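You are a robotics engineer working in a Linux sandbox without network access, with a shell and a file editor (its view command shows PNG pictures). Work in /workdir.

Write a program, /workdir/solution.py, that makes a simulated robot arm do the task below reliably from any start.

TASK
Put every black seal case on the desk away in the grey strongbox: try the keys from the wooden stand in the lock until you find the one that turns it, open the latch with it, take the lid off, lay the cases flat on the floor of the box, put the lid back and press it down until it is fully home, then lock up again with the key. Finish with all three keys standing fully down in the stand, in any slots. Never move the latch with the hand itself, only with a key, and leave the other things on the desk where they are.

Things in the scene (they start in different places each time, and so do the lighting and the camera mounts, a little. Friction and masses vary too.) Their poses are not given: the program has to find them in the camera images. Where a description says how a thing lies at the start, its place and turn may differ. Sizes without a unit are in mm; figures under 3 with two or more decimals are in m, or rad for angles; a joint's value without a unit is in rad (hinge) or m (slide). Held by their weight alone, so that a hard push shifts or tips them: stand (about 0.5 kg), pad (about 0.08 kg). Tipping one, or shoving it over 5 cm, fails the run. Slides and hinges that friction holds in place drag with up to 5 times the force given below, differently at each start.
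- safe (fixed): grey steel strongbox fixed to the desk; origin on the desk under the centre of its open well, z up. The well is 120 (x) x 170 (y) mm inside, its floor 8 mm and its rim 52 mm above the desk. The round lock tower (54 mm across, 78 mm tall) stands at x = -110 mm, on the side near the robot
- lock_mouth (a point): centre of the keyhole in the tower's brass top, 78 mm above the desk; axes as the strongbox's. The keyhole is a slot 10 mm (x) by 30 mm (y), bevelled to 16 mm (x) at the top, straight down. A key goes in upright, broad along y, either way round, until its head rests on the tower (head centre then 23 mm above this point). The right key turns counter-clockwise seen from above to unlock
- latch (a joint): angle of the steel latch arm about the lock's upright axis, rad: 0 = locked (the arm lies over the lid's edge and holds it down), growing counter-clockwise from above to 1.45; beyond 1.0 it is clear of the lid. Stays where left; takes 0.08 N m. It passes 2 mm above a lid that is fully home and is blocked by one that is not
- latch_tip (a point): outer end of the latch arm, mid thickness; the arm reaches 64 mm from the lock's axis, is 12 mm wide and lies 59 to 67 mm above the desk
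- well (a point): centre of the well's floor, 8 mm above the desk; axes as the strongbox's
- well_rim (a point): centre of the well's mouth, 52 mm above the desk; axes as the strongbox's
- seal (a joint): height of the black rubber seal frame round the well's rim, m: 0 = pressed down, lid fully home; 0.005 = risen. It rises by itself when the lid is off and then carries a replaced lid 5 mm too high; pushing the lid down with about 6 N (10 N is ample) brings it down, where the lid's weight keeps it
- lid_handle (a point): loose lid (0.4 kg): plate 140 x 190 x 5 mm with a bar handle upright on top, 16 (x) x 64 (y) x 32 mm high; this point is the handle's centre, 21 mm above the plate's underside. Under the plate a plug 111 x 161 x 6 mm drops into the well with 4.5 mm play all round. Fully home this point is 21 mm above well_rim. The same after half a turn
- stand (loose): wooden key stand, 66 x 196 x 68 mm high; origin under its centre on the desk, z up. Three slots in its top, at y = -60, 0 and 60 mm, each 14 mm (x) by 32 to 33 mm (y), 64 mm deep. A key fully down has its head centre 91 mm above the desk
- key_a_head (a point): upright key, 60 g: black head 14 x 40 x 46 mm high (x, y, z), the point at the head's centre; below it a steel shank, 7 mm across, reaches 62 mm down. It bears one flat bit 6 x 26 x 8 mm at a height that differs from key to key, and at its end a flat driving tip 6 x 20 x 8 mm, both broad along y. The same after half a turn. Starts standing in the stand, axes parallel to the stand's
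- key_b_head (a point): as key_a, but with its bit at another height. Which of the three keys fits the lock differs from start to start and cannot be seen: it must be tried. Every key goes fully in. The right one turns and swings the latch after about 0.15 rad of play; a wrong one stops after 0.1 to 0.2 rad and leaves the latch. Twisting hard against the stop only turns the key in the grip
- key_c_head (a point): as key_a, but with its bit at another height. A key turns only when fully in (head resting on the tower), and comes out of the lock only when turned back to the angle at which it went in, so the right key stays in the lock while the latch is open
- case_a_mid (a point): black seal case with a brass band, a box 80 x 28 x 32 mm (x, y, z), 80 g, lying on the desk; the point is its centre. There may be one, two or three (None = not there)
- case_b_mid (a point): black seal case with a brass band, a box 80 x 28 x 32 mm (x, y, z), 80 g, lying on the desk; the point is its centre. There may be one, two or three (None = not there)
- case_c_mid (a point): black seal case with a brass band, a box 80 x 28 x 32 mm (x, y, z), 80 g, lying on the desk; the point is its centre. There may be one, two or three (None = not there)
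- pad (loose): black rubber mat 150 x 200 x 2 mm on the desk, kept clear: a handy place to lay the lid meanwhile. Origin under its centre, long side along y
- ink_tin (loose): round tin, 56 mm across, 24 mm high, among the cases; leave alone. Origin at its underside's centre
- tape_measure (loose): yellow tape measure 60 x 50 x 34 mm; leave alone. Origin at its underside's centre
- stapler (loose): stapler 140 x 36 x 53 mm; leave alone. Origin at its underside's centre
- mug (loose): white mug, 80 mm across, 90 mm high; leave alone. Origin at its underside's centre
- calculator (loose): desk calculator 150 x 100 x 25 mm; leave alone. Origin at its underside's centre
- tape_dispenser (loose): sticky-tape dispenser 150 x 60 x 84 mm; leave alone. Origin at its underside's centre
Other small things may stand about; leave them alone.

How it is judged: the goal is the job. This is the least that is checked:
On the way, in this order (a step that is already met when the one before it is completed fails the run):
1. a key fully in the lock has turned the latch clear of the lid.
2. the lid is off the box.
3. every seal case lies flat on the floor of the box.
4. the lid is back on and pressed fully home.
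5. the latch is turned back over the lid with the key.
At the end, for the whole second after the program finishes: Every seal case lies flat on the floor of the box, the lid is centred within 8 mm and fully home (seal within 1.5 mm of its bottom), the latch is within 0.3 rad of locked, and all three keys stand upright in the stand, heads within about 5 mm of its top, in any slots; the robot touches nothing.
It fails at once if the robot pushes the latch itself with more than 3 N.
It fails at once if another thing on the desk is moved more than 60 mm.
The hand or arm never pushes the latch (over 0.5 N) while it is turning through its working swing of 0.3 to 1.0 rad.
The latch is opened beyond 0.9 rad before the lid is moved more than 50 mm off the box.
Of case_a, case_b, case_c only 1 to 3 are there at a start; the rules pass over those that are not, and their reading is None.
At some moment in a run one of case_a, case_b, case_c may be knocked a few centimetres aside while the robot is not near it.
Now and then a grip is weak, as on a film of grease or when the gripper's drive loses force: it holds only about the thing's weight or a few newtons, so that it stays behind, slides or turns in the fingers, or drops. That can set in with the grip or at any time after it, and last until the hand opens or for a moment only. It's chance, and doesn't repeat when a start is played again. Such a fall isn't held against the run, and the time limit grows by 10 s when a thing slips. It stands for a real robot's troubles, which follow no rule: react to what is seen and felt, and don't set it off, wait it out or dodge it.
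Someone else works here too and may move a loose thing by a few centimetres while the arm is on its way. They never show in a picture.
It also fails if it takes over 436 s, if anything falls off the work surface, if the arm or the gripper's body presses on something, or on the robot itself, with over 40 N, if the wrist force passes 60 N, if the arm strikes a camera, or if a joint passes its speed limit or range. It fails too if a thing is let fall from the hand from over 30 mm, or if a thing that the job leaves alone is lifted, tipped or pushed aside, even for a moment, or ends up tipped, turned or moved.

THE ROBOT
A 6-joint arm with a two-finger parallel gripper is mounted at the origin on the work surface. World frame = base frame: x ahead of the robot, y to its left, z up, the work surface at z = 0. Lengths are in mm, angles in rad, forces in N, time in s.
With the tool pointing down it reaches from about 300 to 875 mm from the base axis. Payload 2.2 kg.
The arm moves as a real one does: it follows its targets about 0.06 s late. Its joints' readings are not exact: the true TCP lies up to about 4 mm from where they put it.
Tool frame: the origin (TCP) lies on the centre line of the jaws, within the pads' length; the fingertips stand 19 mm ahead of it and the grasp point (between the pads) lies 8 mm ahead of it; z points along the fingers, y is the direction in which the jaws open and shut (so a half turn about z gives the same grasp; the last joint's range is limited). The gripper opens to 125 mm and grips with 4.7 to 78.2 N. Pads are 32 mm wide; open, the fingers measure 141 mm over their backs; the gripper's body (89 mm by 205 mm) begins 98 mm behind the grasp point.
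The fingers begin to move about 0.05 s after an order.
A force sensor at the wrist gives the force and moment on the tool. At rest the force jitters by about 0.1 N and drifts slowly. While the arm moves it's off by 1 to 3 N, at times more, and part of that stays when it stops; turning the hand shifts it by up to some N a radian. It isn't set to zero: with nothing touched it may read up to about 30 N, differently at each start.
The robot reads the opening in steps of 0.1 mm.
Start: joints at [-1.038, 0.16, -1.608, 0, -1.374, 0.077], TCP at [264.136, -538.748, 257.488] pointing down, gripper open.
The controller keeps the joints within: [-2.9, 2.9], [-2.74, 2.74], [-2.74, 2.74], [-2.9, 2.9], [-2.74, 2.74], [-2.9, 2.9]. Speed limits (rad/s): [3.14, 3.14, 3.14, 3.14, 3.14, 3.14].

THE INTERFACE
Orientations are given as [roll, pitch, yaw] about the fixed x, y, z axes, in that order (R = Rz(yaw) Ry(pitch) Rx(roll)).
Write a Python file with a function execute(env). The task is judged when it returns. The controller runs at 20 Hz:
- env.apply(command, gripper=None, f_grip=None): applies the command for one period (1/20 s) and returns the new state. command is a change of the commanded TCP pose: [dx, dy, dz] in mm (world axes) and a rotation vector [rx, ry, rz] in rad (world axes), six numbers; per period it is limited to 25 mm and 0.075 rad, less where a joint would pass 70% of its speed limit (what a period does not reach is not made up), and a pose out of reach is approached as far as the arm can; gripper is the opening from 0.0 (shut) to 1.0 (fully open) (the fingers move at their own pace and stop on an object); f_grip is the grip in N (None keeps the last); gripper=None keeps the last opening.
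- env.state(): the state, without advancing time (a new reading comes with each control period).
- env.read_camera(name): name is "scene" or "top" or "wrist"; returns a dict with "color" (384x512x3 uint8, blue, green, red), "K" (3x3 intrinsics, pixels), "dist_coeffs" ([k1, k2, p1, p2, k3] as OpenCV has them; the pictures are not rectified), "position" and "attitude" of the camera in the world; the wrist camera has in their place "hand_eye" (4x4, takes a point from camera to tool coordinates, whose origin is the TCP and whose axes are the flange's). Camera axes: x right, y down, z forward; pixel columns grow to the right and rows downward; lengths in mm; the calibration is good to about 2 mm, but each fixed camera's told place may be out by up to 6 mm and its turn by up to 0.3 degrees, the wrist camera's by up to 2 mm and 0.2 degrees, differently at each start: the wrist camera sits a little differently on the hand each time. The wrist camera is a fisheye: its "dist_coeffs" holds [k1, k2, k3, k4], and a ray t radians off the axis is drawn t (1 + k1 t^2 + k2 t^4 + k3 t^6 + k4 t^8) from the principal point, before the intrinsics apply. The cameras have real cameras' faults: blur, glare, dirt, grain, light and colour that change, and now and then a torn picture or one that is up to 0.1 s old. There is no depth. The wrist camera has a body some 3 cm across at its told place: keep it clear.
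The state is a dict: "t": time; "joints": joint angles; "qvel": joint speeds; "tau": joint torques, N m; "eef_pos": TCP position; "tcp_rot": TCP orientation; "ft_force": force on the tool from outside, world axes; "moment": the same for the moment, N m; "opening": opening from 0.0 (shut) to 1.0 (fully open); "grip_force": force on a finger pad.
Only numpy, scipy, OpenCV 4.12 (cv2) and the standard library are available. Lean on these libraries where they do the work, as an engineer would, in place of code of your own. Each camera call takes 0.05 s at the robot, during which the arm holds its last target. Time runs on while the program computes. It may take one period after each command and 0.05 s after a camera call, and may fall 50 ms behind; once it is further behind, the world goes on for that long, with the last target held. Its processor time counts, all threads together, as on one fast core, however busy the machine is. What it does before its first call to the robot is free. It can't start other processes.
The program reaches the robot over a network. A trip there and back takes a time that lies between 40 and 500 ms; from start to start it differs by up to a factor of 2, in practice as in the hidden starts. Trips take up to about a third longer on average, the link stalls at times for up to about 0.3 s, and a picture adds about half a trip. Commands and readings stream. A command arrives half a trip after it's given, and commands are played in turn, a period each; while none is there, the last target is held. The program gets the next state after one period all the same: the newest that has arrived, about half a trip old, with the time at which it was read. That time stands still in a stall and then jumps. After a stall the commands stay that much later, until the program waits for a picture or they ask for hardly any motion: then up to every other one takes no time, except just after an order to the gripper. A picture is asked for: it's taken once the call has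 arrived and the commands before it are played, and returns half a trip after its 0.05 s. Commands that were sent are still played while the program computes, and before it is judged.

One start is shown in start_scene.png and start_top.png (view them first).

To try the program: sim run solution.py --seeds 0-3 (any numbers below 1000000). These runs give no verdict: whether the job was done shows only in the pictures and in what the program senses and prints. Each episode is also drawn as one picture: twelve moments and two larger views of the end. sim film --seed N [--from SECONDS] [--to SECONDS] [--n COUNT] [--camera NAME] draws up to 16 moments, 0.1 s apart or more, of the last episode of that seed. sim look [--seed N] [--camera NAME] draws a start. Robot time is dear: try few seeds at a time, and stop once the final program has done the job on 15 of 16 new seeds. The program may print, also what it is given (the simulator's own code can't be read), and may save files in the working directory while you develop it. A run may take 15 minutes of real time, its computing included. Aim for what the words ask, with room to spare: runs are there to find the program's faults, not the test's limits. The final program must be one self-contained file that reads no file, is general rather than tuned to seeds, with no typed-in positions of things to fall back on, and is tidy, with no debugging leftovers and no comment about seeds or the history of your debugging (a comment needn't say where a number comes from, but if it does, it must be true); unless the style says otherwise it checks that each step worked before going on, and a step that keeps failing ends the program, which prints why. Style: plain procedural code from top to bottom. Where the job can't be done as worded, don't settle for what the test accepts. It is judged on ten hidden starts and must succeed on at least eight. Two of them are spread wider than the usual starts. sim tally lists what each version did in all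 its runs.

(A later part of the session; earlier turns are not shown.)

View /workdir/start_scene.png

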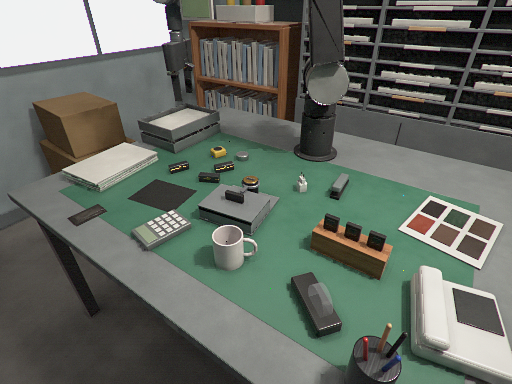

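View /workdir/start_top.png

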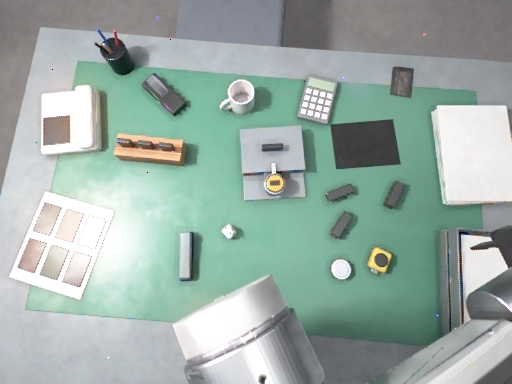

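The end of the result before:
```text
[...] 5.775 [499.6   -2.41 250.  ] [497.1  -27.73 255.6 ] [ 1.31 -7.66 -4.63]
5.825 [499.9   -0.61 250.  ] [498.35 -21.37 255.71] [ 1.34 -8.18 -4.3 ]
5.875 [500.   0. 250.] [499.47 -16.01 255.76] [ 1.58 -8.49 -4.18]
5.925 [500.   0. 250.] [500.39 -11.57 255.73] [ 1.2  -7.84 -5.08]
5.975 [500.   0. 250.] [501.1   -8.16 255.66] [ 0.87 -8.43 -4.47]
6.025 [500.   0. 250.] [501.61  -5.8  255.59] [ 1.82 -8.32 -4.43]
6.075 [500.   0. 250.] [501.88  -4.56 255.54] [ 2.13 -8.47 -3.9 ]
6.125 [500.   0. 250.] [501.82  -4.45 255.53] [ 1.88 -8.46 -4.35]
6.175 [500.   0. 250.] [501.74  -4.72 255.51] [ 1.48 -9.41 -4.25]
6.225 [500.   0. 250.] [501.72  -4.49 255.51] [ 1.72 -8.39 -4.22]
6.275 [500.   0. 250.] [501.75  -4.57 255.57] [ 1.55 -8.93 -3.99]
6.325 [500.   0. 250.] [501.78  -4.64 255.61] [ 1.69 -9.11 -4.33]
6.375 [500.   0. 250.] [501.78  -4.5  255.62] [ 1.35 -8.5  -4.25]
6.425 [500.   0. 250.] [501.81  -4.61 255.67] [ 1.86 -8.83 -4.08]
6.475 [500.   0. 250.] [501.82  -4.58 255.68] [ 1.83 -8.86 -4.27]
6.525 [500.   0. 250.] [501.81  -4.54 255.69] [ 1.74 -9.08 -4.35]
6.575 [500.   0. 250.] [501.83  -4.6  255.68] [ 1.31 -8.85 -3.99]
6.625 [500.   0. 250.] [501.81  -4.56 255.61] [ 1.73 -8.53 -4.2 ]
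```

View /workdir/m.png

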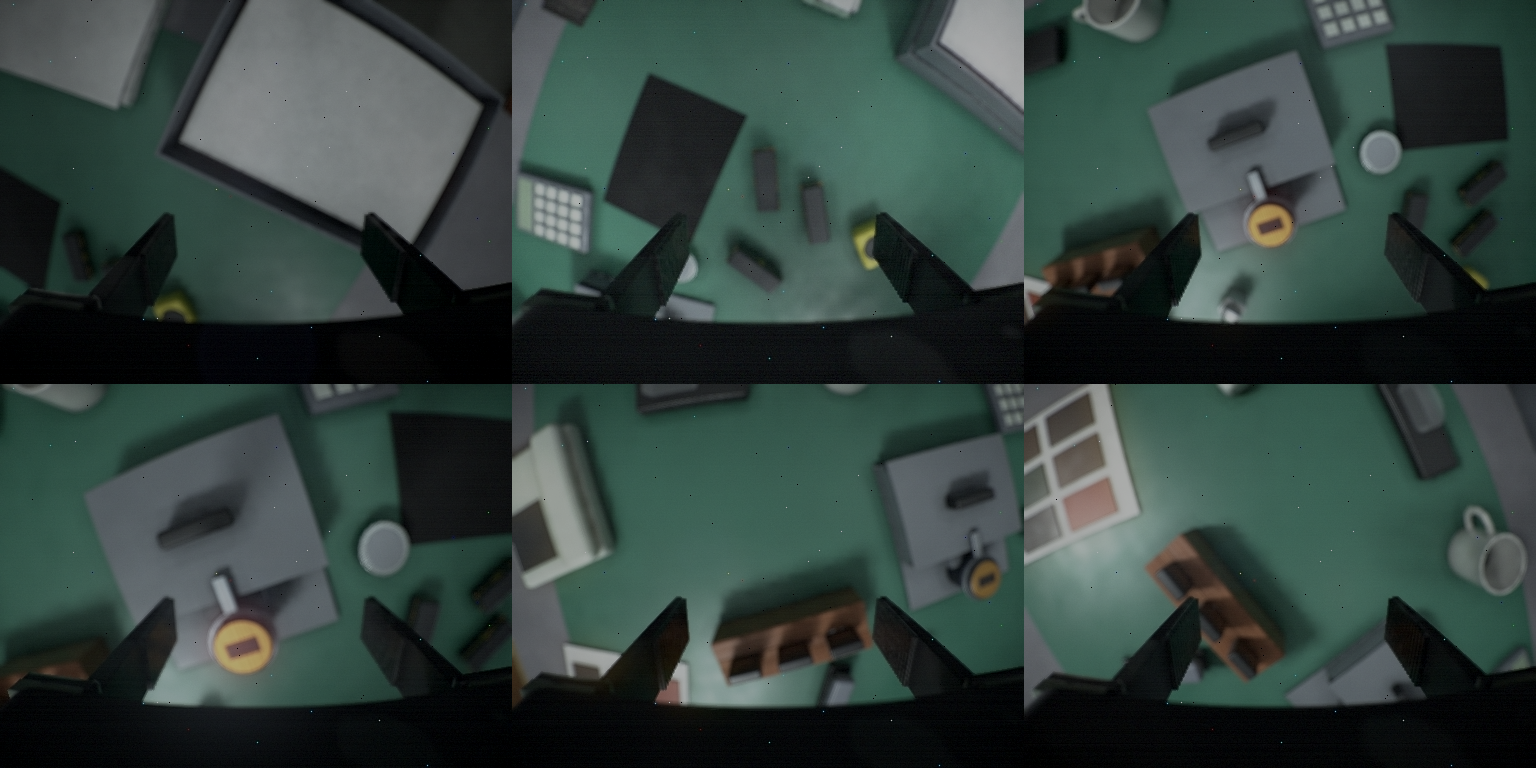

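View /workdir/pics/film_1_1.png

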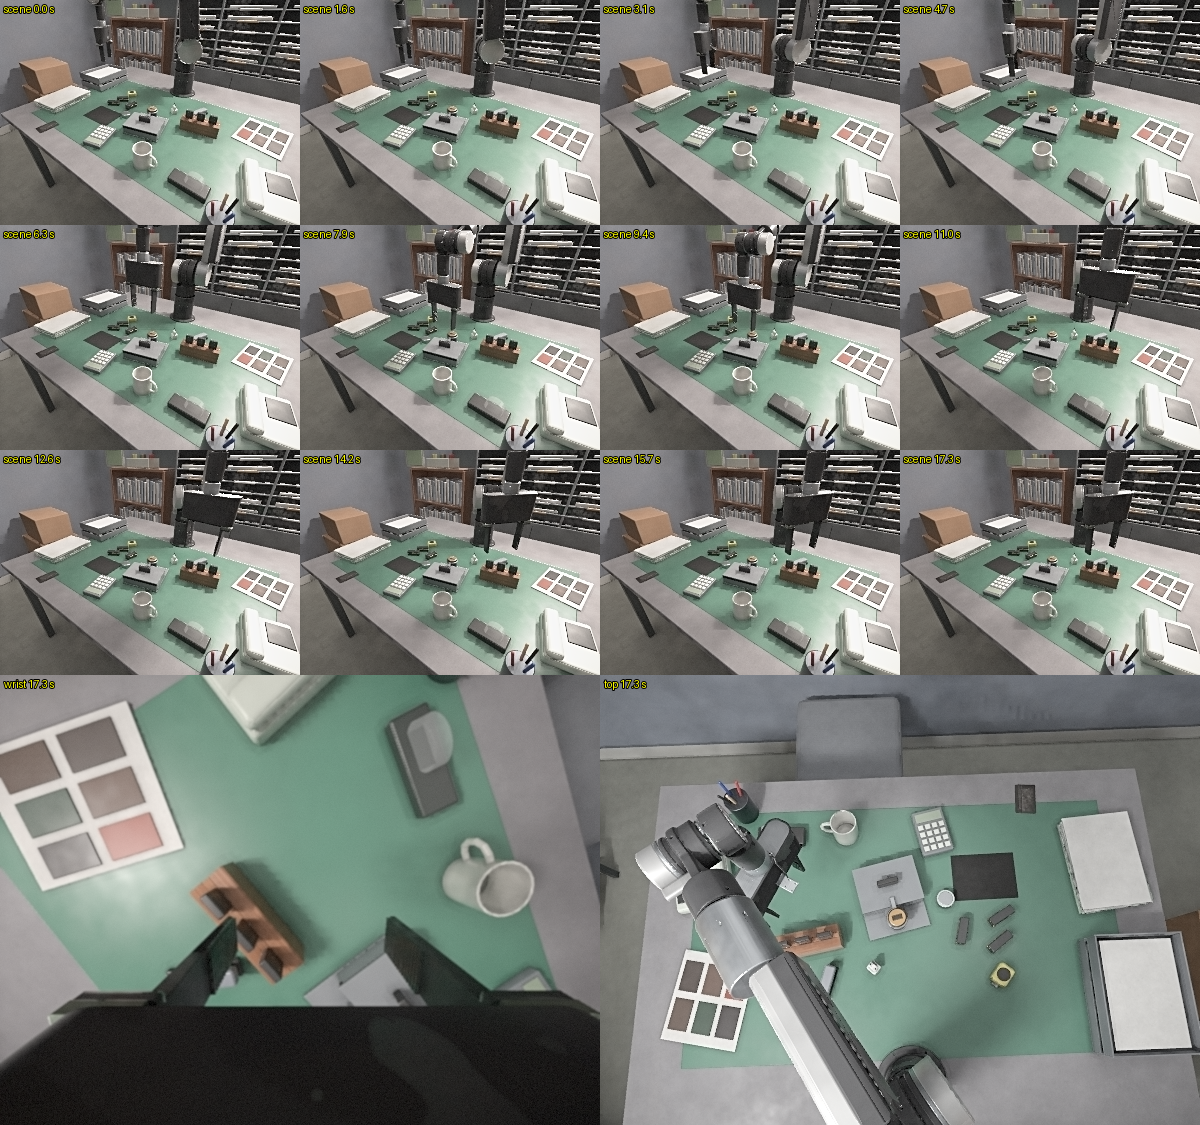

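```bash
cd /workdir; cat > probe2.py <<'E'
import numpy as np, pickle
def execute(env):
    out={'top':[env.read_camera('top') for i in range(3)],'scene':[env.read_camera('scene')]}
    tag='%d'%(abs(out['top'][0]['position'][0])*1000)
    print('TAG',tag,env.state()['t'],env.state()['eef_pos'])
    pickle.dump(out,open('d/top_%s.pkl'%tag,'wb'))
E
time sim run probe2.py --seeds 0-23 > o.txt; grep -E "TAG" o.txt; python3 - <<'E'
import re,os
t=open('/workdir/o.txt').read()
for s,tag in re.findall(r'seed (\d+): ran.*?TAG (\d+)',t,re.S): os.rename(f'/workdir/d/top_{tag}.pkl',f'/workdir/d/top{s}.pkl')
E
ls d
```

```text
    TAG 243418 1.1167 [ 262.28904852 -533.9050067   251.84661677]
    TAG 225912 1.1167 [ 262.29041409 -533.90871055  251.85061768]
    TAG 237341 1.6583 [ 262.29369023 -533.90153276  251.84429962]
    TAG 250371 1.1917 [ 262.28485938 -533.90758159  251.85064646]
    TAG 226968 1.1417 [ 262.28731772 -533.90673102  251.85140033]
    TAG 235865 1.5667 [ 262.29026119 -533.90026376  251.84870301]
    TAG 263032 1.9333 [ 262.29200781 -533.90495796  251.84997881]
    TAG 222708 1.2167 [ 262.2885955  -533.90344765  251.84212903]
    TAG 257865 1.3333 [ 262.28896514 -533.9046548   251.85134738]
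    TAG 236278 1.4667 [ 262.2853144  -533.90352304  251.84295104]
    TAG 262718 1.1167 [ 262.28933698 -533.90751248  251.8492044 ]
    TAG 232873 1.1083 [ 262.29270777 -533.90073109  251.84991979]
    TAG 245500 1.5667 [ 262.29238608 -533.90614006  251.85221704]
    TAG 260199 1.2167 [ 262.28847459 -533.90788328  251.84797392]
    TAG 257067 1.1167 [ 262.29151713 -533.9085845   251.85381666]
    TAG 233330 1.175 [ 262.28934259 -533.90167007  251.84426792]
    TAG 236821 1.9667 [ 262.28888488 -533.90649328  251.84796114]
    TAG 263924 1.7333 [ 262.29090263 -533.90748303  251.85012323]
    TAG 246566 1.25 [ 262.28894869 -533.90672103  251.84838782]
    TAG 259485 1.4667 [ 262.28479623 -533.90397426  251.84316185]
    TAG 258286 1.675 [ 262.28888261 -533.90245764  251.84735966]
    TAG 257751 1.275 [ 262.29009895 -533.90453404  251.84639624]
    TAG 230414 1.4417 [ 262.2868171  -533.90283207  251.84038077]
    TAG 248658 1.525 [ 262.29063606 -533.90638951  251.84529707]
probe.pkl
top0.pkl
top1.pkl
top10.pkl
top11.pkl
top12.pkl
top13.pkl
top14.pkl
top15.pkl
top16.pkl
top17.pkl
top18.pkl
top19.pkl
top2.pkl
top20.pkl
top21.pkl
top22.pkl
top23.pkl
top3.pkl
top4.pkl
top5.pkl
top6.pkl
top7.pkl
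top8.pkl
top9.pkl

real	0m31.355s
user	0m0.015s
sys	0m0.023s
```

```bash
cd /workdir; cat > v1.py <<'E'
import numpy as np,cv2,pickle
from scipy.spatial.transform import Rotation as Ro
def ortho(c,img,z,res=2):
    R=Ro.from_euler('xyz',c['attitude']).as_matrix()
    X,Y=np.meshgrid(np.arange(900,200,-res),np.arange(620,-620,-res),indexing='ij')
    P=np.c_[X.ravel(),Y.ravel(),np.full(X.size,z)]
    q=(P-c['position'])@R
    uv=cv2.projectPoints(q,np.zeros(3),np.zeros(3),c['K'],c['dist_coeffs'])[0].reshape(*X.shape,2).astype('f4')
    return cv2.remap(img,uv[...,0],uv[...,1],cv2.INTER_LINEAR)
for b in range(2):
  ims=[]
  for s in range(12*b,12*b+12):
    d=pickle.load(open(f'd/top{s}.pkl','rb'))['top']
    im=ortho(d[0],np.median([c['color'] for c in d],0).astype('u1'),20)
    cv2.putText(im,str(s),(5,20),0,.7,(0,0,255),2);ims.append(im)
  cv2.imwrite(f'm{b}.png',np.vstack([np.hstack(ims[i:i+3]) for i in range(0,12,3)]))
E
python3 v1.py
```

View /workdir/m0.png

View /workdir/m1.png

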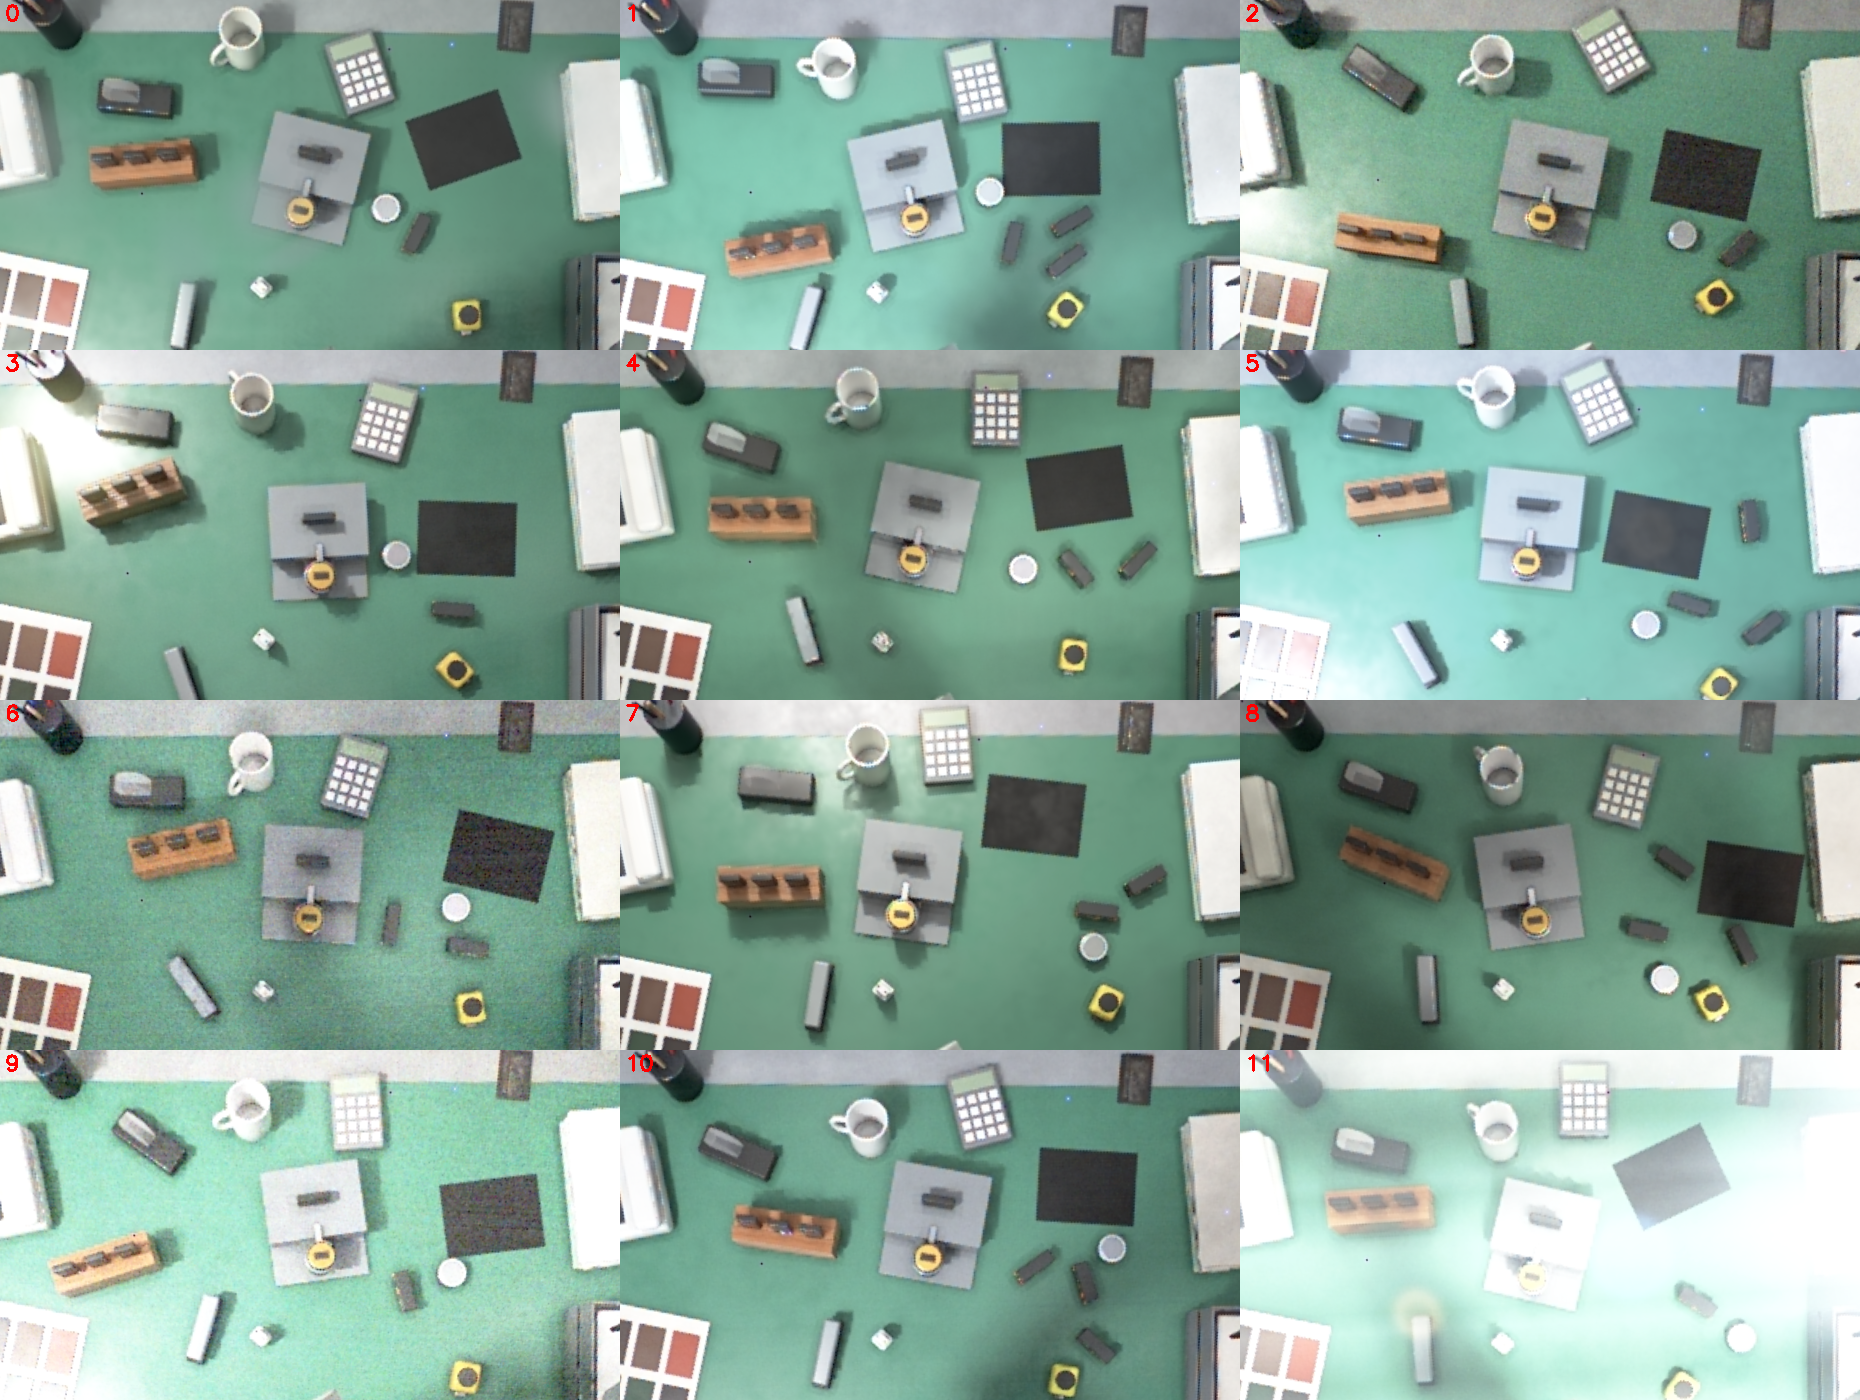

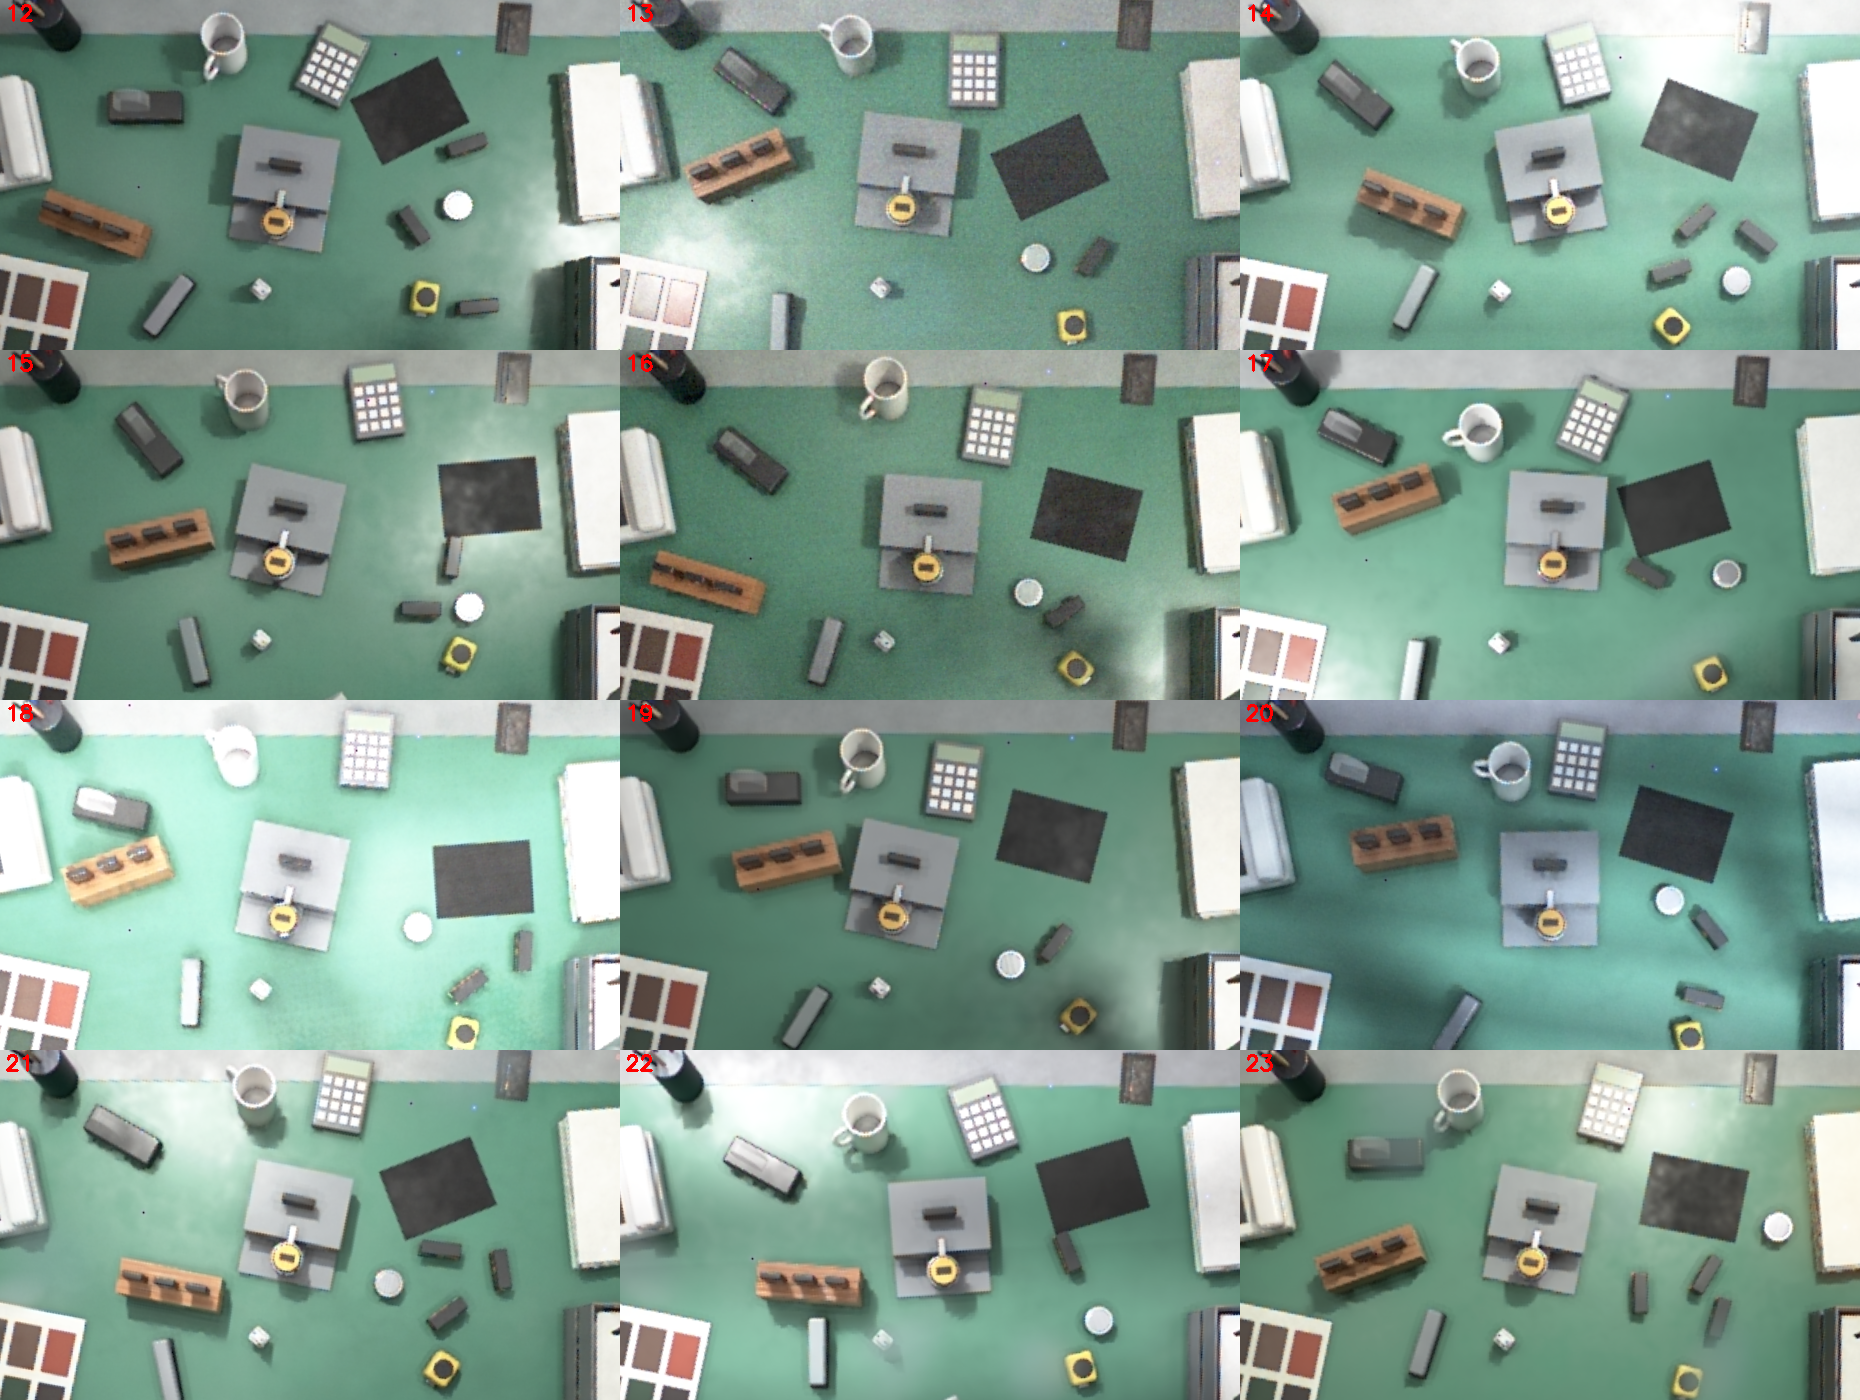

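```bash
cd /workdir; cat > vis.py <<'E'
import numpy as np, cv2
from scipy.spatial.transform import Rotation
cv2.setNumThreads(1)

def rot2(a):
    return np.array([[np.cos(a), -np.sin(a)], [np.sin(a), np.cos(a)]])

def project(view, points):
    q = (np.asarray(points, float).reshape(-1, 3) - view["pos"]) @ view["rot"]
    q[:, 2] = np.maximum(q[:, 2], 1.0)
    if view["fisheye"]:
        uv = cv2.fisheye.projectPoints(q[None], np.zeros(3), np.zeros(3), view["K"], view["dist"])[0]
    else:
        uv = cv2.projectPoints(q, np.zeros(3), np.zeros(3), view["K"], view["dist"])[0]
    return uv.reshape(-1, 2)

def plan(view, centre, yaw, z, half, res):
    """rows along local x, columns along local y"""
    n = [2 * int(h / res) + 1 for h in half]
    m = [k // 8 + 2 for k in n]
    axes = [((np.arange(mm) * 8) - k // 2) * res for mm, k in zip(m, n)]
    grid = np.stack(np.meshgrid(*axes, indexing="ij"), -1).reshape(-1, 2) @ rot2(yaw).T + centre
    uv = project(view, np.c_[grid, np.full(len(grid), z)]).reshape(m[0], m[1], 2).astype(np.float32)
    uv = cv2.warpAffine(uv, np.float32([[8,0,0],[0,8,0]]), (n[1], n[0]))
    return cv2.remap(view["img"], uv, None, cv2.INTER_LINEAR, borderMode=cv2.BORDER_REPLICATE)

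def top_view(cs):
    c = cs[0]
    return dict(img=np.median([k["color"] for k in cs], 0).astype(np.float32), K=c["K"], dist=c["dist_coeffs"], fisheye=False,
                pos=np.array(c["position"]), rot=Rotation.from_euler("xyz", c["attitude"]).as_matrix())

def logs(img):
    return np.moveaxis(np.log(img + 8.0), -1, 0)
def darkness(img):
    b, g, r = logs(img); return r - 2 * g
def redness(img):
    b, g, r = logs(img); return r - g
def warmth(img):
    b, g, r = logs(img); return r - b

def shifted(a, di, dj):
    return cv2.warpAffine(a, np.float32([[1, 0, -dj], [0, 1, -di]]), a.shape[::-1])

def box_score(f, size, res, strip):
    lx, ly = size[0] / res, size[1] / res
    w = int(round(strip / res)) | 1
    fx = cv2.blur(f, (int(ly * .8) | 1, w)); fy = cv2.blur(f, (w, int(lx * .8) | 1))
    gx = shifted(fx, -w / 2, 0) - shifted(fx, w / 2, 0)
    gy = shifted(fy, 0, -w / 2) - shifted(fy, 0, w / 2)
    sides = np.array([shifted(gx, lx / 2, 0), -shifted(gx, -lx / 2, 0), shifted(gy, 0, ly / 2), -shifted(gy, 0, -ly / 2)])
    return .3 * sides.mean(0) + .7 * sides.min(0)

def search(view, feature, size, z, centre, half, yaws, res, strip, count=1):
    f = feature(plan(view, centre, 0, z, (half + max(size),) * 2, res))
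    c = f.shape[0] // 2
    best = np.full(f.shape, -9, np.float32); best_yaw = np.zeros(f.shape)
    for yaw in yaws:
        M = cv2.getRotationMatrix2D((c, c), -np.degrees(yaw), 1)
        s = box_score(cv2.warpAffine(f, M, f.shape, borderMode=cv2.BORDER_REPLICATE), size, res, strip)
        s = cv2.warpAffine(s, M, f.shape, flags=cv2.INTER_LINEAR | cv2.WARP_INVERSE_MAP)
        best_yaw[s > best] = yaw; best = np.maximum(best, s)
    I, J = np.indices(f.shape)
    best[np.hypot(I - c, J - c) * res > half] = -9
    out = []
    for _ in range(count):
        i, j = np.unravel_index(best.argmax(), best.shape)
        out.append((np.r_[centre + (np.array([i, j]) - c) * res, best_yaw[i, j]], best[i, j]))
        best[np.hypot(I - i, J - j) * res < min(size) * 1.2] = -9
    return out
E
cat > v2.py <<'E'
from vis import *
import pickle,time
np.set_printoptions(precision=2,suppress=True,linewidth=200)
C=np.array([520.,0])
for s in range(24):
    v=top_view(pickle.load(open(f'd/top{s}.pkl','rb'))['top'])
    t=time.time()
    A=np.arange(-np.pi/2,np.pi/2,.1)
    st=search(v,redness,(70,200),50,C,520,A,4,12,2)
    pad=search(v,darkness,(150,200),2,C,520,A,4,12,2)
    lk=search(v,warmth,(42,42),78,C,520,[0,.4,.8,1.2],2,6,3)
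    cs=search(v,darkness,(82,31),24,C,520,A,3,9,6)
    print(s,round(time.time()-t,1),'stand',st[0][0],np.array([k[1] for k in st]),'pad',pad[0][0],np.array([k[1] for k in pad]),'lock',[(k[0][:2].astype(int).tolist(),round(float(k[1]),2)) for k in lk])
    print('     ',[(k[0][:2].astype(int).tolist(),round(float(k[1]),2)) for k in cs])
E
python3 v2.py
```

```text
0 0.9 stand [564.   324.     0.23] [0.2  0.06] pad [ 628.   -312.      0.33] [0.73 0.16] lock [([468, 20], 0.14), ([590, 308], 0.1), ([594, 246], 0.09)]
      [([430, -216], 0.31), ([586, 357], 0.25), ([592, -21], 0.24), ([592, 294], 0.23), ([496, -27], 0.21), ([748, -90], 0.2)]
1 0.9 stand [396.   296.     0.23] [0.3  0.09] pad [ 588.   -244.      0.03] [0.73 0.14] lock [([454, 30], 0.17), ([360, 364], 0.13), ([382, 214], 0.11)]
      [([454, -282], 0.3), ([415, -165], 0.27), ([376, -270], 0.24), ([412, 372], 0.23), ([583, 48], 0.21), ([487, 15], 0.19)]
2 0.9 stand [420.   316.    -0.17] [0.22 0.1 ] pad [ 556.   -316.     -0.27] [0.86 0.14] lock [([292, -292], 0.16), ([390, 228], 0.16), ([454, 14], 0.15)]
      [([430, 348], 0.36), ([400, -378], 0.29), ([421, 282], 0.25), ([304, -327], 0.25), ([397, 219], 0.23), ([280, 144], 0.22)]
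3 0.9 stand [616.   352.     0.33] [0.11 0.08] pad [ 528.   -320.     -0.07] [0.74 0.18] lock [([438, -20], 0.16), ([268, -254], 0.11), ([308, 468], 0.09)]
      [([376, -285], 0.34), ([622, 288], 0.29), ([247, -303], 0.29), ([472, 33], 0.27), ([547, -27], 0.26), ([604, 348], 0.25)]
4 0.9 stand [556.   332.    -0.07] [0.21 0.06] pad [ 632.   -304.      0.13] [0.81 0.16] lock [([472, 36], 0.19), ([534, 396], 0.09), ([582, 308], 0.09)]
      [([463, -288], 0.31), ([478, -411], 0.27), ([754, -144], 0.26), ([292, -288], 0.22), ([577, 264], 0.2), ([802, -147], 0.18)]
5 0.9 stand [600.   296.     0.23] [0.18 0.07] pad [ 536.   -216.     -0.17] [0.7  0.14] lock [([468, 44], 0.17), ([316, 94], 0.09), ([582, 216], 0.09)]
      [([391, -279], 0.27), ([343, -426], 0.25), ([589, 24], 0.23), ([559, -396], 0.23), ([619, 354], 0.2), ([628, 291], 0.19)]
6 0.9 stand [596.   248.     0.33] [0.2  0.09] pad [ 596.   -380.     -0.17] [0.82 0.2 ] lock [([456, 4], 0.18), ([554, 316], 0.12), ([580, 198], 0.1)]
      [([409, -312], 0.28), ([454, -162], 0.27), ([745, -75], 0.25), ([544, -309], 0.24), ([652, -330], 0.23), ([286, -321], 0.22)]
7 0.9 stand [524.   316.     0.03] [0.26 0.06] pad [ 676.   -208.     -0.07] [0.78 0.24] lock [([456, 58], 0.14), ([500, 396], 0.1), ([276, -316], 0.1)]
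      [([532, -429], 0.31), ([475, -330], 0.31), ([505, 99], 0.3), ([571, 42], 0.27), ([538, 396], 0.25), ([526, 261], 0.23)]
8 0.9 stand [568.   304.    -0.37] [0.24 0.09] pad [ 536.   -404.     -0.17] [0.8  0.23] lock [([452, 32], 0.2), ([572, 378], 0.11), ([604, 334], 0.11)]
      [([574, -246], 0.37), ([409, -381], 0.34), ([439, -192], 0.29), ([304, -309], 0.25), ([472, 57], 0.23), ([55, -111], 0.22)]
9 0.9 stand [464.   404.     0.33] [0.15 0.08] pad [ 576.   -368.      0.13] [0.73 0.1 ] lock [([480, -22], 0.16), ([500, 328], 0.09), ([792, -392], 0.08)]
      [([421, -192], 0.25), ([499, 378], 0.25), ([475, 435], 0.23), ([604, -18], 0.21), ([247, -309], 0.19), ([370, 186], 0.19)]
10 0.9 stand [532.   284.    -0.07] [0.31 0.12] pad [ 632.   -316.     -0.07] [0.79 0.15] lock [([476, 2], 0.16), ([500, 254], 0.12), ([502, 196], 0.12)]
      [([433, -309], 0.3), ([469, -210], 0.28), ([310, -330], 0.28), ([598, -21], 0.25), ([73, 135], 0.22), ([334, 180], 0.21)]
11 0.8 stand [576.   332.     0.13] [0.11 0.04] pad [ 656.   -244.      0.43] [0.18 0.09] lock [([598, 244], 0.07), ([544, 406], 0.05), ([598, 376], 0.05)]
      [([400, -291], 0.11), ([736, 120], 0.09), ([823, -81], 0.09), ([772, -81], 0.08), ([223, -258], 0.08), ([688, 414], 0.08)]
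12 0.8 stand [444.   420.    -0.37] [0.17 0.13] pad [ 684.   -204.      0.43] [0.79 0.13] lock [([446, 62], 0.16), ([446, 470], 0.16), ([424, 414], 0.13)]
      [([607, -309], 0.31), ([286, -330], 0.3), ([439, -183], 0.3), ([775, -30], 0.26), ([496, -510], 0.23), ([661, 375], 0.23)]
13 0.9 stand [564.   376.     0.43] [0.17 0.07] pad [ 572.   -244.      0.43] [0.66 0.15] lock [([474, 52], 0.16), ([576, 286], 0.09), ([268, -250], 0.06)]
      [([511, 417], 0.24), ([562, 408], 0.22), ([268, 273], 0.21), ([382, -327], 0.2), ([610, 321], 0.2), ([250, -288], 0.2)]
14 0.9 stand [488.   272.    -0.37] [0.24 0.08] pad [ 648.   -304.     -0.37] [0.6  0.16] lock [([466, -10], 0.12), ([462, 256], 0.11), ([440, 194], 0.1)]
      [([514, -57], 0.28), ([406, -399], 0.25), ([487, 48], 0.25), ([454, -288], 0.23), ([352, -237], 0.22), ([250, -243], 0.2)]
15 0.9 stand [516.   296.     0.23] [0.24 0.06] pad [ 612.   -364.      0.13] [0.72 0.17] lock [([464, 66], 0.16), ([476, 360], 0.1), ([308, 474], 0.09)]
      [([493, 12], 0.38), ([379, -216], 0.29), ([508, 114], 0.27), ([580, 45], 0.26), ([472, -267], 0.24), ([796, -123], 0.21)]
16 0.9 stand [432.   436.    -0.27] [0.15 0.1 ] pad [ 576.   -316.     -0.27] [0.77 0.12] lock [([426, 486], 0.17), ([456, 12], 0.16), ([406, 430], 0.15)]
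      [([442, 471], 0.25), ([373, -267], 0.24), ([685, 405], 0.23), ([580, 9], 0.22), ([424, 411], 0.21), ([805, 96], 0.2)]
17 0.9 stand [596.   324.     0.43] [0.2  0.08] pad [ 588.   -252.      0.33] [0.75 0.19] lock [([462, -8], 0.16), ([600, 234], 0.09), ([628, 300], 0.08)]
      [([454, -195], 0.28), ([286, 249], 0.24), ([226, 261], 0.22), ([487, -48], 0.22), ([616, 351], 0.2), ([586, 396], 0.2)]
18 0.9 stand [548.   372.     0.53] [0.14 0.05] pad [ 548.   -352.      0.03] [0.64 0.13] lock [([456, 56], 0.12), ([312, 466], 0.08), ([562, 422], 0.07)]
      [([328, -318], 0.34), ([397, -423], 0.33), ([565, 411], 0.19), ([589, 354], 0.17), ([478, -12], 0.15), ([229, -309], 0.15)]
19 0.9 stand [568.   284.     0.23] [0.21 0.07] pad [ 636.   -244.     -0.27] [0.7  0.17] lock [([458, 74], 0.15), ([316, 474], 0.1), ([530, 352], 0.09)]
      [([412, -243], 0.24), ([580, 60], 0.23), ([736, -36], 0.23), ([472, 120], 0.21), ([700, 381], 0.21), ([268, -297], 0.2)]
20 0.9 stand [608.   288.     0.23] [0.21 0.07] pad [ 636.   -256.     -0.27] [0.82 0.16] lock [([446, 0], 0.2), ([314, 462], 0.09), ([562, 356], 0.08)]
      [([442, -315], 0.31), ([307, -300], 0.25), ([781, -42], 0.21), ([754, 93], 0.2), ([472, 21], 0.19), ([319, 471], 0.18)]
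21 0.9 stand [428.   276.    -0.17] [0.29 0.07] pad [ 632.   -260.      0.33] [0.74 0.15] lock [([472, 42], 0.15), ([420, 358], 0.12), ([394, 190], 0.11)]
      [([457, -378], 0.33), ([496, -258], 0.31), ([523, 87], 0.31), ([367, -276], 0.27), ([589, 21], 0.27), ([685, 327], 0.27)]
22 0.9 stand [432.   236.    -0.07] [0.29 0.07] pad [ 636.   -328.      0.33] [0.82 0.16] lock [([446, -30], 0.13), ([414, 316], 0.13), ([404, 156], 0.1)]
      [([556, -24], 0.29), ([484, 24], 0.27), ([625, 282], 0.27), ([490, -273], 0.26), ([253, 210], 0.25), ([247, -309], 0.25)]
23 0.9 stand [476.   352.     0.33] [0.26 0.05] pad [ 612.   -292.     -0.17] [0.62 0.2 ] lock [([462, 38], 0.15), ([488, 266], 0.08), ([316, 466], 0.08)]
      [([493, -15], 0.3), ([409, -177], 0.28), ([463, 429], 0.28), ([448, -309], 0.28), ([505, 99], 0.26), ([496, 324], 0.25)]
```

```bash
cd /workdir; python3 - <<'E'
s=open('vis.py').read()
s=s[:s.index('def shifted')]
s+='''
def paint(shapes, half, res):
    """shapes: (x, y, length, width or None for disc, value)"""
    k = 4
    n = [2 * int(h / res) + 1 for h in half]
    X, Y = np.meshgrid(*[(np.arange(m * k) - (m * k - 1) / 2) * res / k for m in n], indexing="ij")
    t = np.zeros(X.shape + (np.size(shapes[0][4]),), np.float32)
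    for x, y, lx, ly, value in shapes:
        t[np.hypot(X - x, Y - y) < lx / 2 if ly is None else (abs(X - x) < lx / 2) & (abs(Y - y) < ly / 2)] = value
    return cv2.GaussianBlur(cv2.resize(t, n[::-1], interpolation=cv2.INTER_AREA), (0, 0), 0.8)

def search(view, feature, shapes, thalf, z, centre, half, yaws, res, count=1, sep=30):
    t = paint(shapes, thalf, res)
    f = feature(plan(view, centre, 0, z, (half + max(thalf),) * 2, res)).astype(np.float32)
    n = f.shape[0]; c = n // 2
    best = np.full((n, n), -9, np.float32); best_yaw = np.zeros((n, n))
    for yaw in yaws:
        M = cv2.getRotationMatrix2D((c, c), -np.degrees(yaw), 1)
        s = cv2.matchTemplate(cv2.warpAffine(f, M, (n, n), borderMode=cv2.BORDER_REPLICATE), t, cv2.TM_CCOEFF_NORMED)
        s = np.pad(s, [(t.shape[0] // 2,) * 2, (t.shape[1] // 2,) * 2])
        s = cv2.warpAffine(s, M, (n, n), flags=cv2.INTER_LINEAR | cv2.WARP_INVERSE_MAP)
        best_yaw[s > best] = yaw; best = np.maximum(best, s)
    I, J = np.indices((n, n))
    best[np.hypot(I - c, J - c) * res > half] = -9
    out = []
    for _ in range(count):
        i, j = np.unravel_index(best.argmax(), best.shape)
        out.append((np.r_[centre + (np.array([i, j]) - c) * res, best_yaw[i, j]], best[i, j]))
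        best[np.hypot(I - i, J - j) * res < sep] = -9
    return out
def safe_feat(img):
    b,g,r=logs(img)
    return np.dstack([g*.6, r-g, r-b])
SAFE=[(-20,0,220,180,(0,1,.5)),(0,0,140,190,(.15,1,.5)),(0,0,20,64,(-.6,1,.6)),(-110,0,46,None,(.2,1.5,1.8)),(-110,0,12,28,(-.3,1.3,1))]
'''
open('vis.py','w').write(s)
E
cat > v2.py <<'E'
from vis import *
import pickle,time
np.set_printoptions(precision=2,suppress=True,linewidth=200)
C=np.array([520.,0])
f=lambda L:[(k[0][:2].astype(int).tolist(),round(float(k[1]),2)) for k in L]
for s in range(24):
    v=top_view(pickle.load(open(f'd/top{s}.pkl','rb'))['top'])
    t=time.time()
    A=np.arange(-np.pi/2,np.pi/2,.1)
    st=search(v,redness,[(0,0,72,204,1)],(56,122),50,C,520,A,4,2,150)
    pad=search(v,darkness,[(0,0,150,200,1)],(90,115),2,C,520,A,4,2,150)
    lk=search(v,safe_feat,SAFE,(145,110),65,C,320,A,4,2,150)
    cs=search(v,darkness,[(0,0,83,33,1)],(60,33),22,C,520,A,3,7)
    print(s,round(time.time()-t,1),'stand',st[0][0],np.array([k[1] for k in st]),'pad',pad[0][0],np.array([k[1] for k in pad]),'safe',lk[0][0],np.array([k[1] for k in lk]))
    print('     ',f(cs))
E
python3 v2.py
```

```text
0 0.5 stand [564.   324.     0.03] [0.88 0.68] pad [ 628.   -312.      0.33] [0.98 0.62] safe [556.    -4.    -0.27] [0.67 0.46]
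      [([592, -15], 0.91), ([433, -216], 0.91), ([241, 231], 0.75), ([271, 225], 0.72), ([493, -24], 0.69), ([301, 219], 0.67), ([598, -126], 0.67)]
1 0.5 stand [396.   296.     0.13] [0.93 0.73] pad [ 588.   -248.      0.03] [0.96 0.55] safe [544.    52.     0.23] [0.74 0.44]
      [([454, -279], 0.93), ([415, -165], 0.93), ([580, 51], 0.92), ([379, -270], 0.91), ([325, 93], 0.75), ([838, 147], 0.72), ([667, -495], 0.69)]
2 0.5 stand [420.   316.    -0.17] [0.94 0.67] pad [ 556.   -316.     -0.17] [0.95 0.63] safe [560.    -4.    -0.17] [0.69 0.41]
      [([400, -378], 0.89), ([574, -15], 0.84), ([280, 147], 0.73), ([241, 144], 0.73), ([730, -147], 0.7), ([172, -63], 0.69), ([745, -174], 0.68)]
3 0.5 stand [612.   352.     0.33] [0.87 0.67] pad [ 528.   -316.     -0.07] [0.95 0.72] safe [536.   -16.     0.03] [0.67 0.35]
      [([376, -285], 0.9), ([556, -24], 0.86), ([247, -303], 0.73), ([622, 285], 0.72), ([721, 306], 0.69), ([541, 516], 0.68), ([556, -129], 0.67)]
4 0.5 stand [556.   328.    -0.07] [0.91 0.72] pad [ 632.   -304.      0.13] [0.98 0.56] safe [572.     8.    -0.27] [0.74 0.48]
      [([463, -288], 0.93), ([481, -414], 0.93), ([595, 15], 0.87), ([100, -69], 0.71), ([751, 135], 0.71), ([526, -519], 0.67), ([574, 297], 0.66)]
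5 0.5 stand [596.   300.     0.13] [0.9 0.7] pad [ 536.   -216.     -0.17] [0.98 0.72] safe [556.    36.    -0.07] [0.73 0.43]
      [([391, -282], 0.91), ([343, -426], 0.91), ([589, 27], 0.89), ([559, -399], 0.87), ([319, 255], 0.75), ([604, -81], 0.71), ([322, 81], 0.71)]
6 0.5 stand [592.   252.     0.23] [0.87 0.68] pad [ 592.   -380.     -0.27] [0.93 0.56] safe [544.    -4.    -0.07] [0.68 0.45]
      [([454, -162], 0.95), ([409, -312], 0.91), ([577, -6], 0.82), ([697, 360], 0.69), ([34, -69], 0.68), ([712, 267], 0.67), ([70, 144], 0.66)]
7 0.5 stand [524.   312.     0.03] [0.95 0.71] pad [ 676.   -208.     -0.07] [0.96 0.64] safe [560.    40.    -0.17] [0.59 0.39]
      [([532, -429], 0.87), ([472, -333], 0.85), ([574, 39], 0.83), ([730, -39], 0.75), ([958, -48], 0.7), ([484, -6], 0.67), ([703, 339], 0.66)]
8 0.5 stand [568.   304.    -0.37] [0.95 0.72] pad [ 536.   -404.     -0.17] [0.95 0.52] safe [544.    44.     0.13] [0.69 0.43]
      [([442, -189], 0.91), ([577, -243], 0.9), ([577, 54], 0.89), ([55, -114], 0.83), ([85, 126], 0.71), ([565, 279], 0.7), ([406, -381], 0.68)]
9 0.5 stand [468.   400.     0.33] [0.9  0.68] pad [ 572.   -368.      0.13] [0.96 0.68] safe [564.    -8.     0.13] [0.68 0.36]
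      [([418, -192], 0.87), ([601, -15], 0.86), ([331, 84], 0.77), ([493, 378], 0.69), ([367, 180], 0.69), ([466, 471], 0.66), ([964, 126], 0.66)]
10 0.5 stand [532.   284.    -0.17] [0.94 0.74] pad [ 632.   -320.     -0.07] [0.96 0.57] safe [564.   -12.    -0.17] [0.71 0.47]
      [([466, -210], 0.92), ([310, -330], 0.9), ([433, -309], 0.89), ([601, -21], 0.88), ([76, 132], 0.76), ([334, 177], 0.68), ([742, 111], 0.66)]
11 0.5 stand [576.   332.     0.03] [0.89 0.75] pad [ 656.   -244.      0.43] [0.9  0.56] safe [524.    12.    -0.27] [0.76 0.47]
      [([400, -291], 0.93), ([562, 12], 0.83), ([364, -186], 0.73), ([82, -69], 0.7), ([262, 231], 0.7), ([736, 114], 0.67), ([322, 105], 0.67)]
12 0.5 stand [448.   420.    -0.37] [0.93 0.7 ] pad [ 688.   -204.      0.43] [0.96 0.72] safe [540.    48.    -0.17] [0.71 0.34]
      [([604, -303], 0.87), ([568, 57], 0.86), ([283, -321], 0.85), ([445, -195], 0.81), ([496, -516], 0.74), ([580, 162], 0.7), ([601, -507], 0.69)]
13 0.5 stand [564.   376.     0.43] [0.9  0.67] pad [ 572.   -244.      0.43] [0.97 0.51] safe [568.    44.    -0.07] [0.67 0.39]
      [([385, -327], 0.87), ([598, 36], 0.87), ([268, 273], 0.79), ([598, -72], 0.76), ([220, 276], 0.72), ([592, 348], 0.67), ([556, 432], 0.65)]
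14 0.5 stand [488.   272.    -0.37] [0.96 0.68] pad [ 648.   -304.     -0.37] [0.96 0.64] safe [560.     4.     0.23] [0.58 0.43]
      [([580, 9], 0.86), ([349, -237], 0.86), ([451, -288], 0.86), ([421, -405], 0.83), ([559, 111], 0.75), ([610, -510], 0.7), ([487, 51], 0.7)]
15 0.5 stand [516.   296.     0.23] [0.94 0.71] pad [ 612.   -364.      0.13] [0.93 0.54] safe [568.    40.    -0.17] [0.65 0.44]
      [([376, -213], 0.9), ([580, 42], 0.85), ([439, 87], 0.75), ([490, 6], 0.74), ([298, 261], 0.72), ([619, -510], 0.7), ([466, -273], 0.68)]
16 0.5 stand [428.   432.    -0.27] [0.93 0.71] pad [ 576.   -316.     -0.27] [0.96 0.58] safe [544.     0.    -0.07] [0.64 0.34]
      [([577, 6], 0.84), ([373, -264], 0.82), ([598, 111], 0.73), ([88, -72], 0.69), ([424, 414], 0.68), ([451, 510], 0.68), ([688, 402], 0.67)]
17 0.5 stand [596.   320.     0.33] [0.91 0.68] pad [ 588.   -252.      0.33] [0.95 0.68] safe [552.    -8.    -0.07] [0.68 0.44]
      [([586, -18], 0.86), ([451, -195], 0.82), ([283, 243], 0.76), ([67, 132], 0.74), ([406, 240], 0.73), ([505, -453], 0.72), ([238, 252], 0.7)]
18 0.5 stand [548.   376.     0.33] [0.85 0.68] pad [ 548.   -352.      0.03] [0.96 0.6 ] safe [548.    32.    -0.17] [0.77 0.4 ]
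      [([328, -315], 0.95), ([400, -423], 0.94), ([571, 30], 0.86), ([76, -57], 0.77), ([865, 150], 0.76), ([538, -165], 0.69), ([307, 96], 0.68)]
19 0.5 stand [572.   280.     0.23] [0.91 0.74] pad [ 636.   -244.     -0.27] [0.96 0.62] safe [544.    52.    -0.27] [0.62 0.47]
      [([577, 57], 0.86), ([409, -240], 0.85), ([505, -513], 0.79), ([232, -60], 0.78), ([268, -303], 0.72), ([601, -504], 0.72), ([577, 345], 0.69)]
20 0.5 stand [608.   288.     0.13] [0.91 0.68] pad [ 640.   -256.     -0.27] [0.97 0.6 ] safe [536.     4.     0.03] [0.7  0.45]
      [([442, -315], 0.94), ([307, -300], 0.89), ([571, 6], 0.83), ([574, -420], 0.79), ([721, -366], 0.78), ([55, -126], 0.77), ([82, 120], 0.72)]
21 0.5 stand [424.   276.    -0.17] [0.95 0.66] pad [ 628.   -260.      0.33] [0.95 0.56] safe [576.    20.    -0.27] [0.61 0.41]
      [([457, -378], 0.93), ([367, -276], 0.88), ([496, -261], 0.85), ([589, 21], 0.85), ([523, 93], 0.72), ([493, -18], 0.71), ([727, 414], 0.7)]
22 0.5 stand [428.   236.    -0.07] [0.96 0.67] pad [ 636.   -328.      0.33] [0.94 0.56] safe [540.   -20.     0.03] [0.6  0.42]
      [([565, -24], 0.84), ([691, -129], 0.77), ([247, -312], 0.73), ([475, -279], 0.72), ([619, 276], 0.71), ([484, -87], 0.7), ([88, -87], 0.67)]
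23 0.5 stand [480.   352.     0.33] [0.95 0.68] pad [ 612.   -292.     -0.17] [0.95 0.58] safe [568.    20.    -0.17] [0.62 0.42]
      [([364, -333], 0.91), ([409, -174], 0.89), ([445, -306], 0.89), ([577, 18], 0.84), ([508, 93], 0.75), ([436, 51], 0.73), ([670, 366], 0.72)]
```

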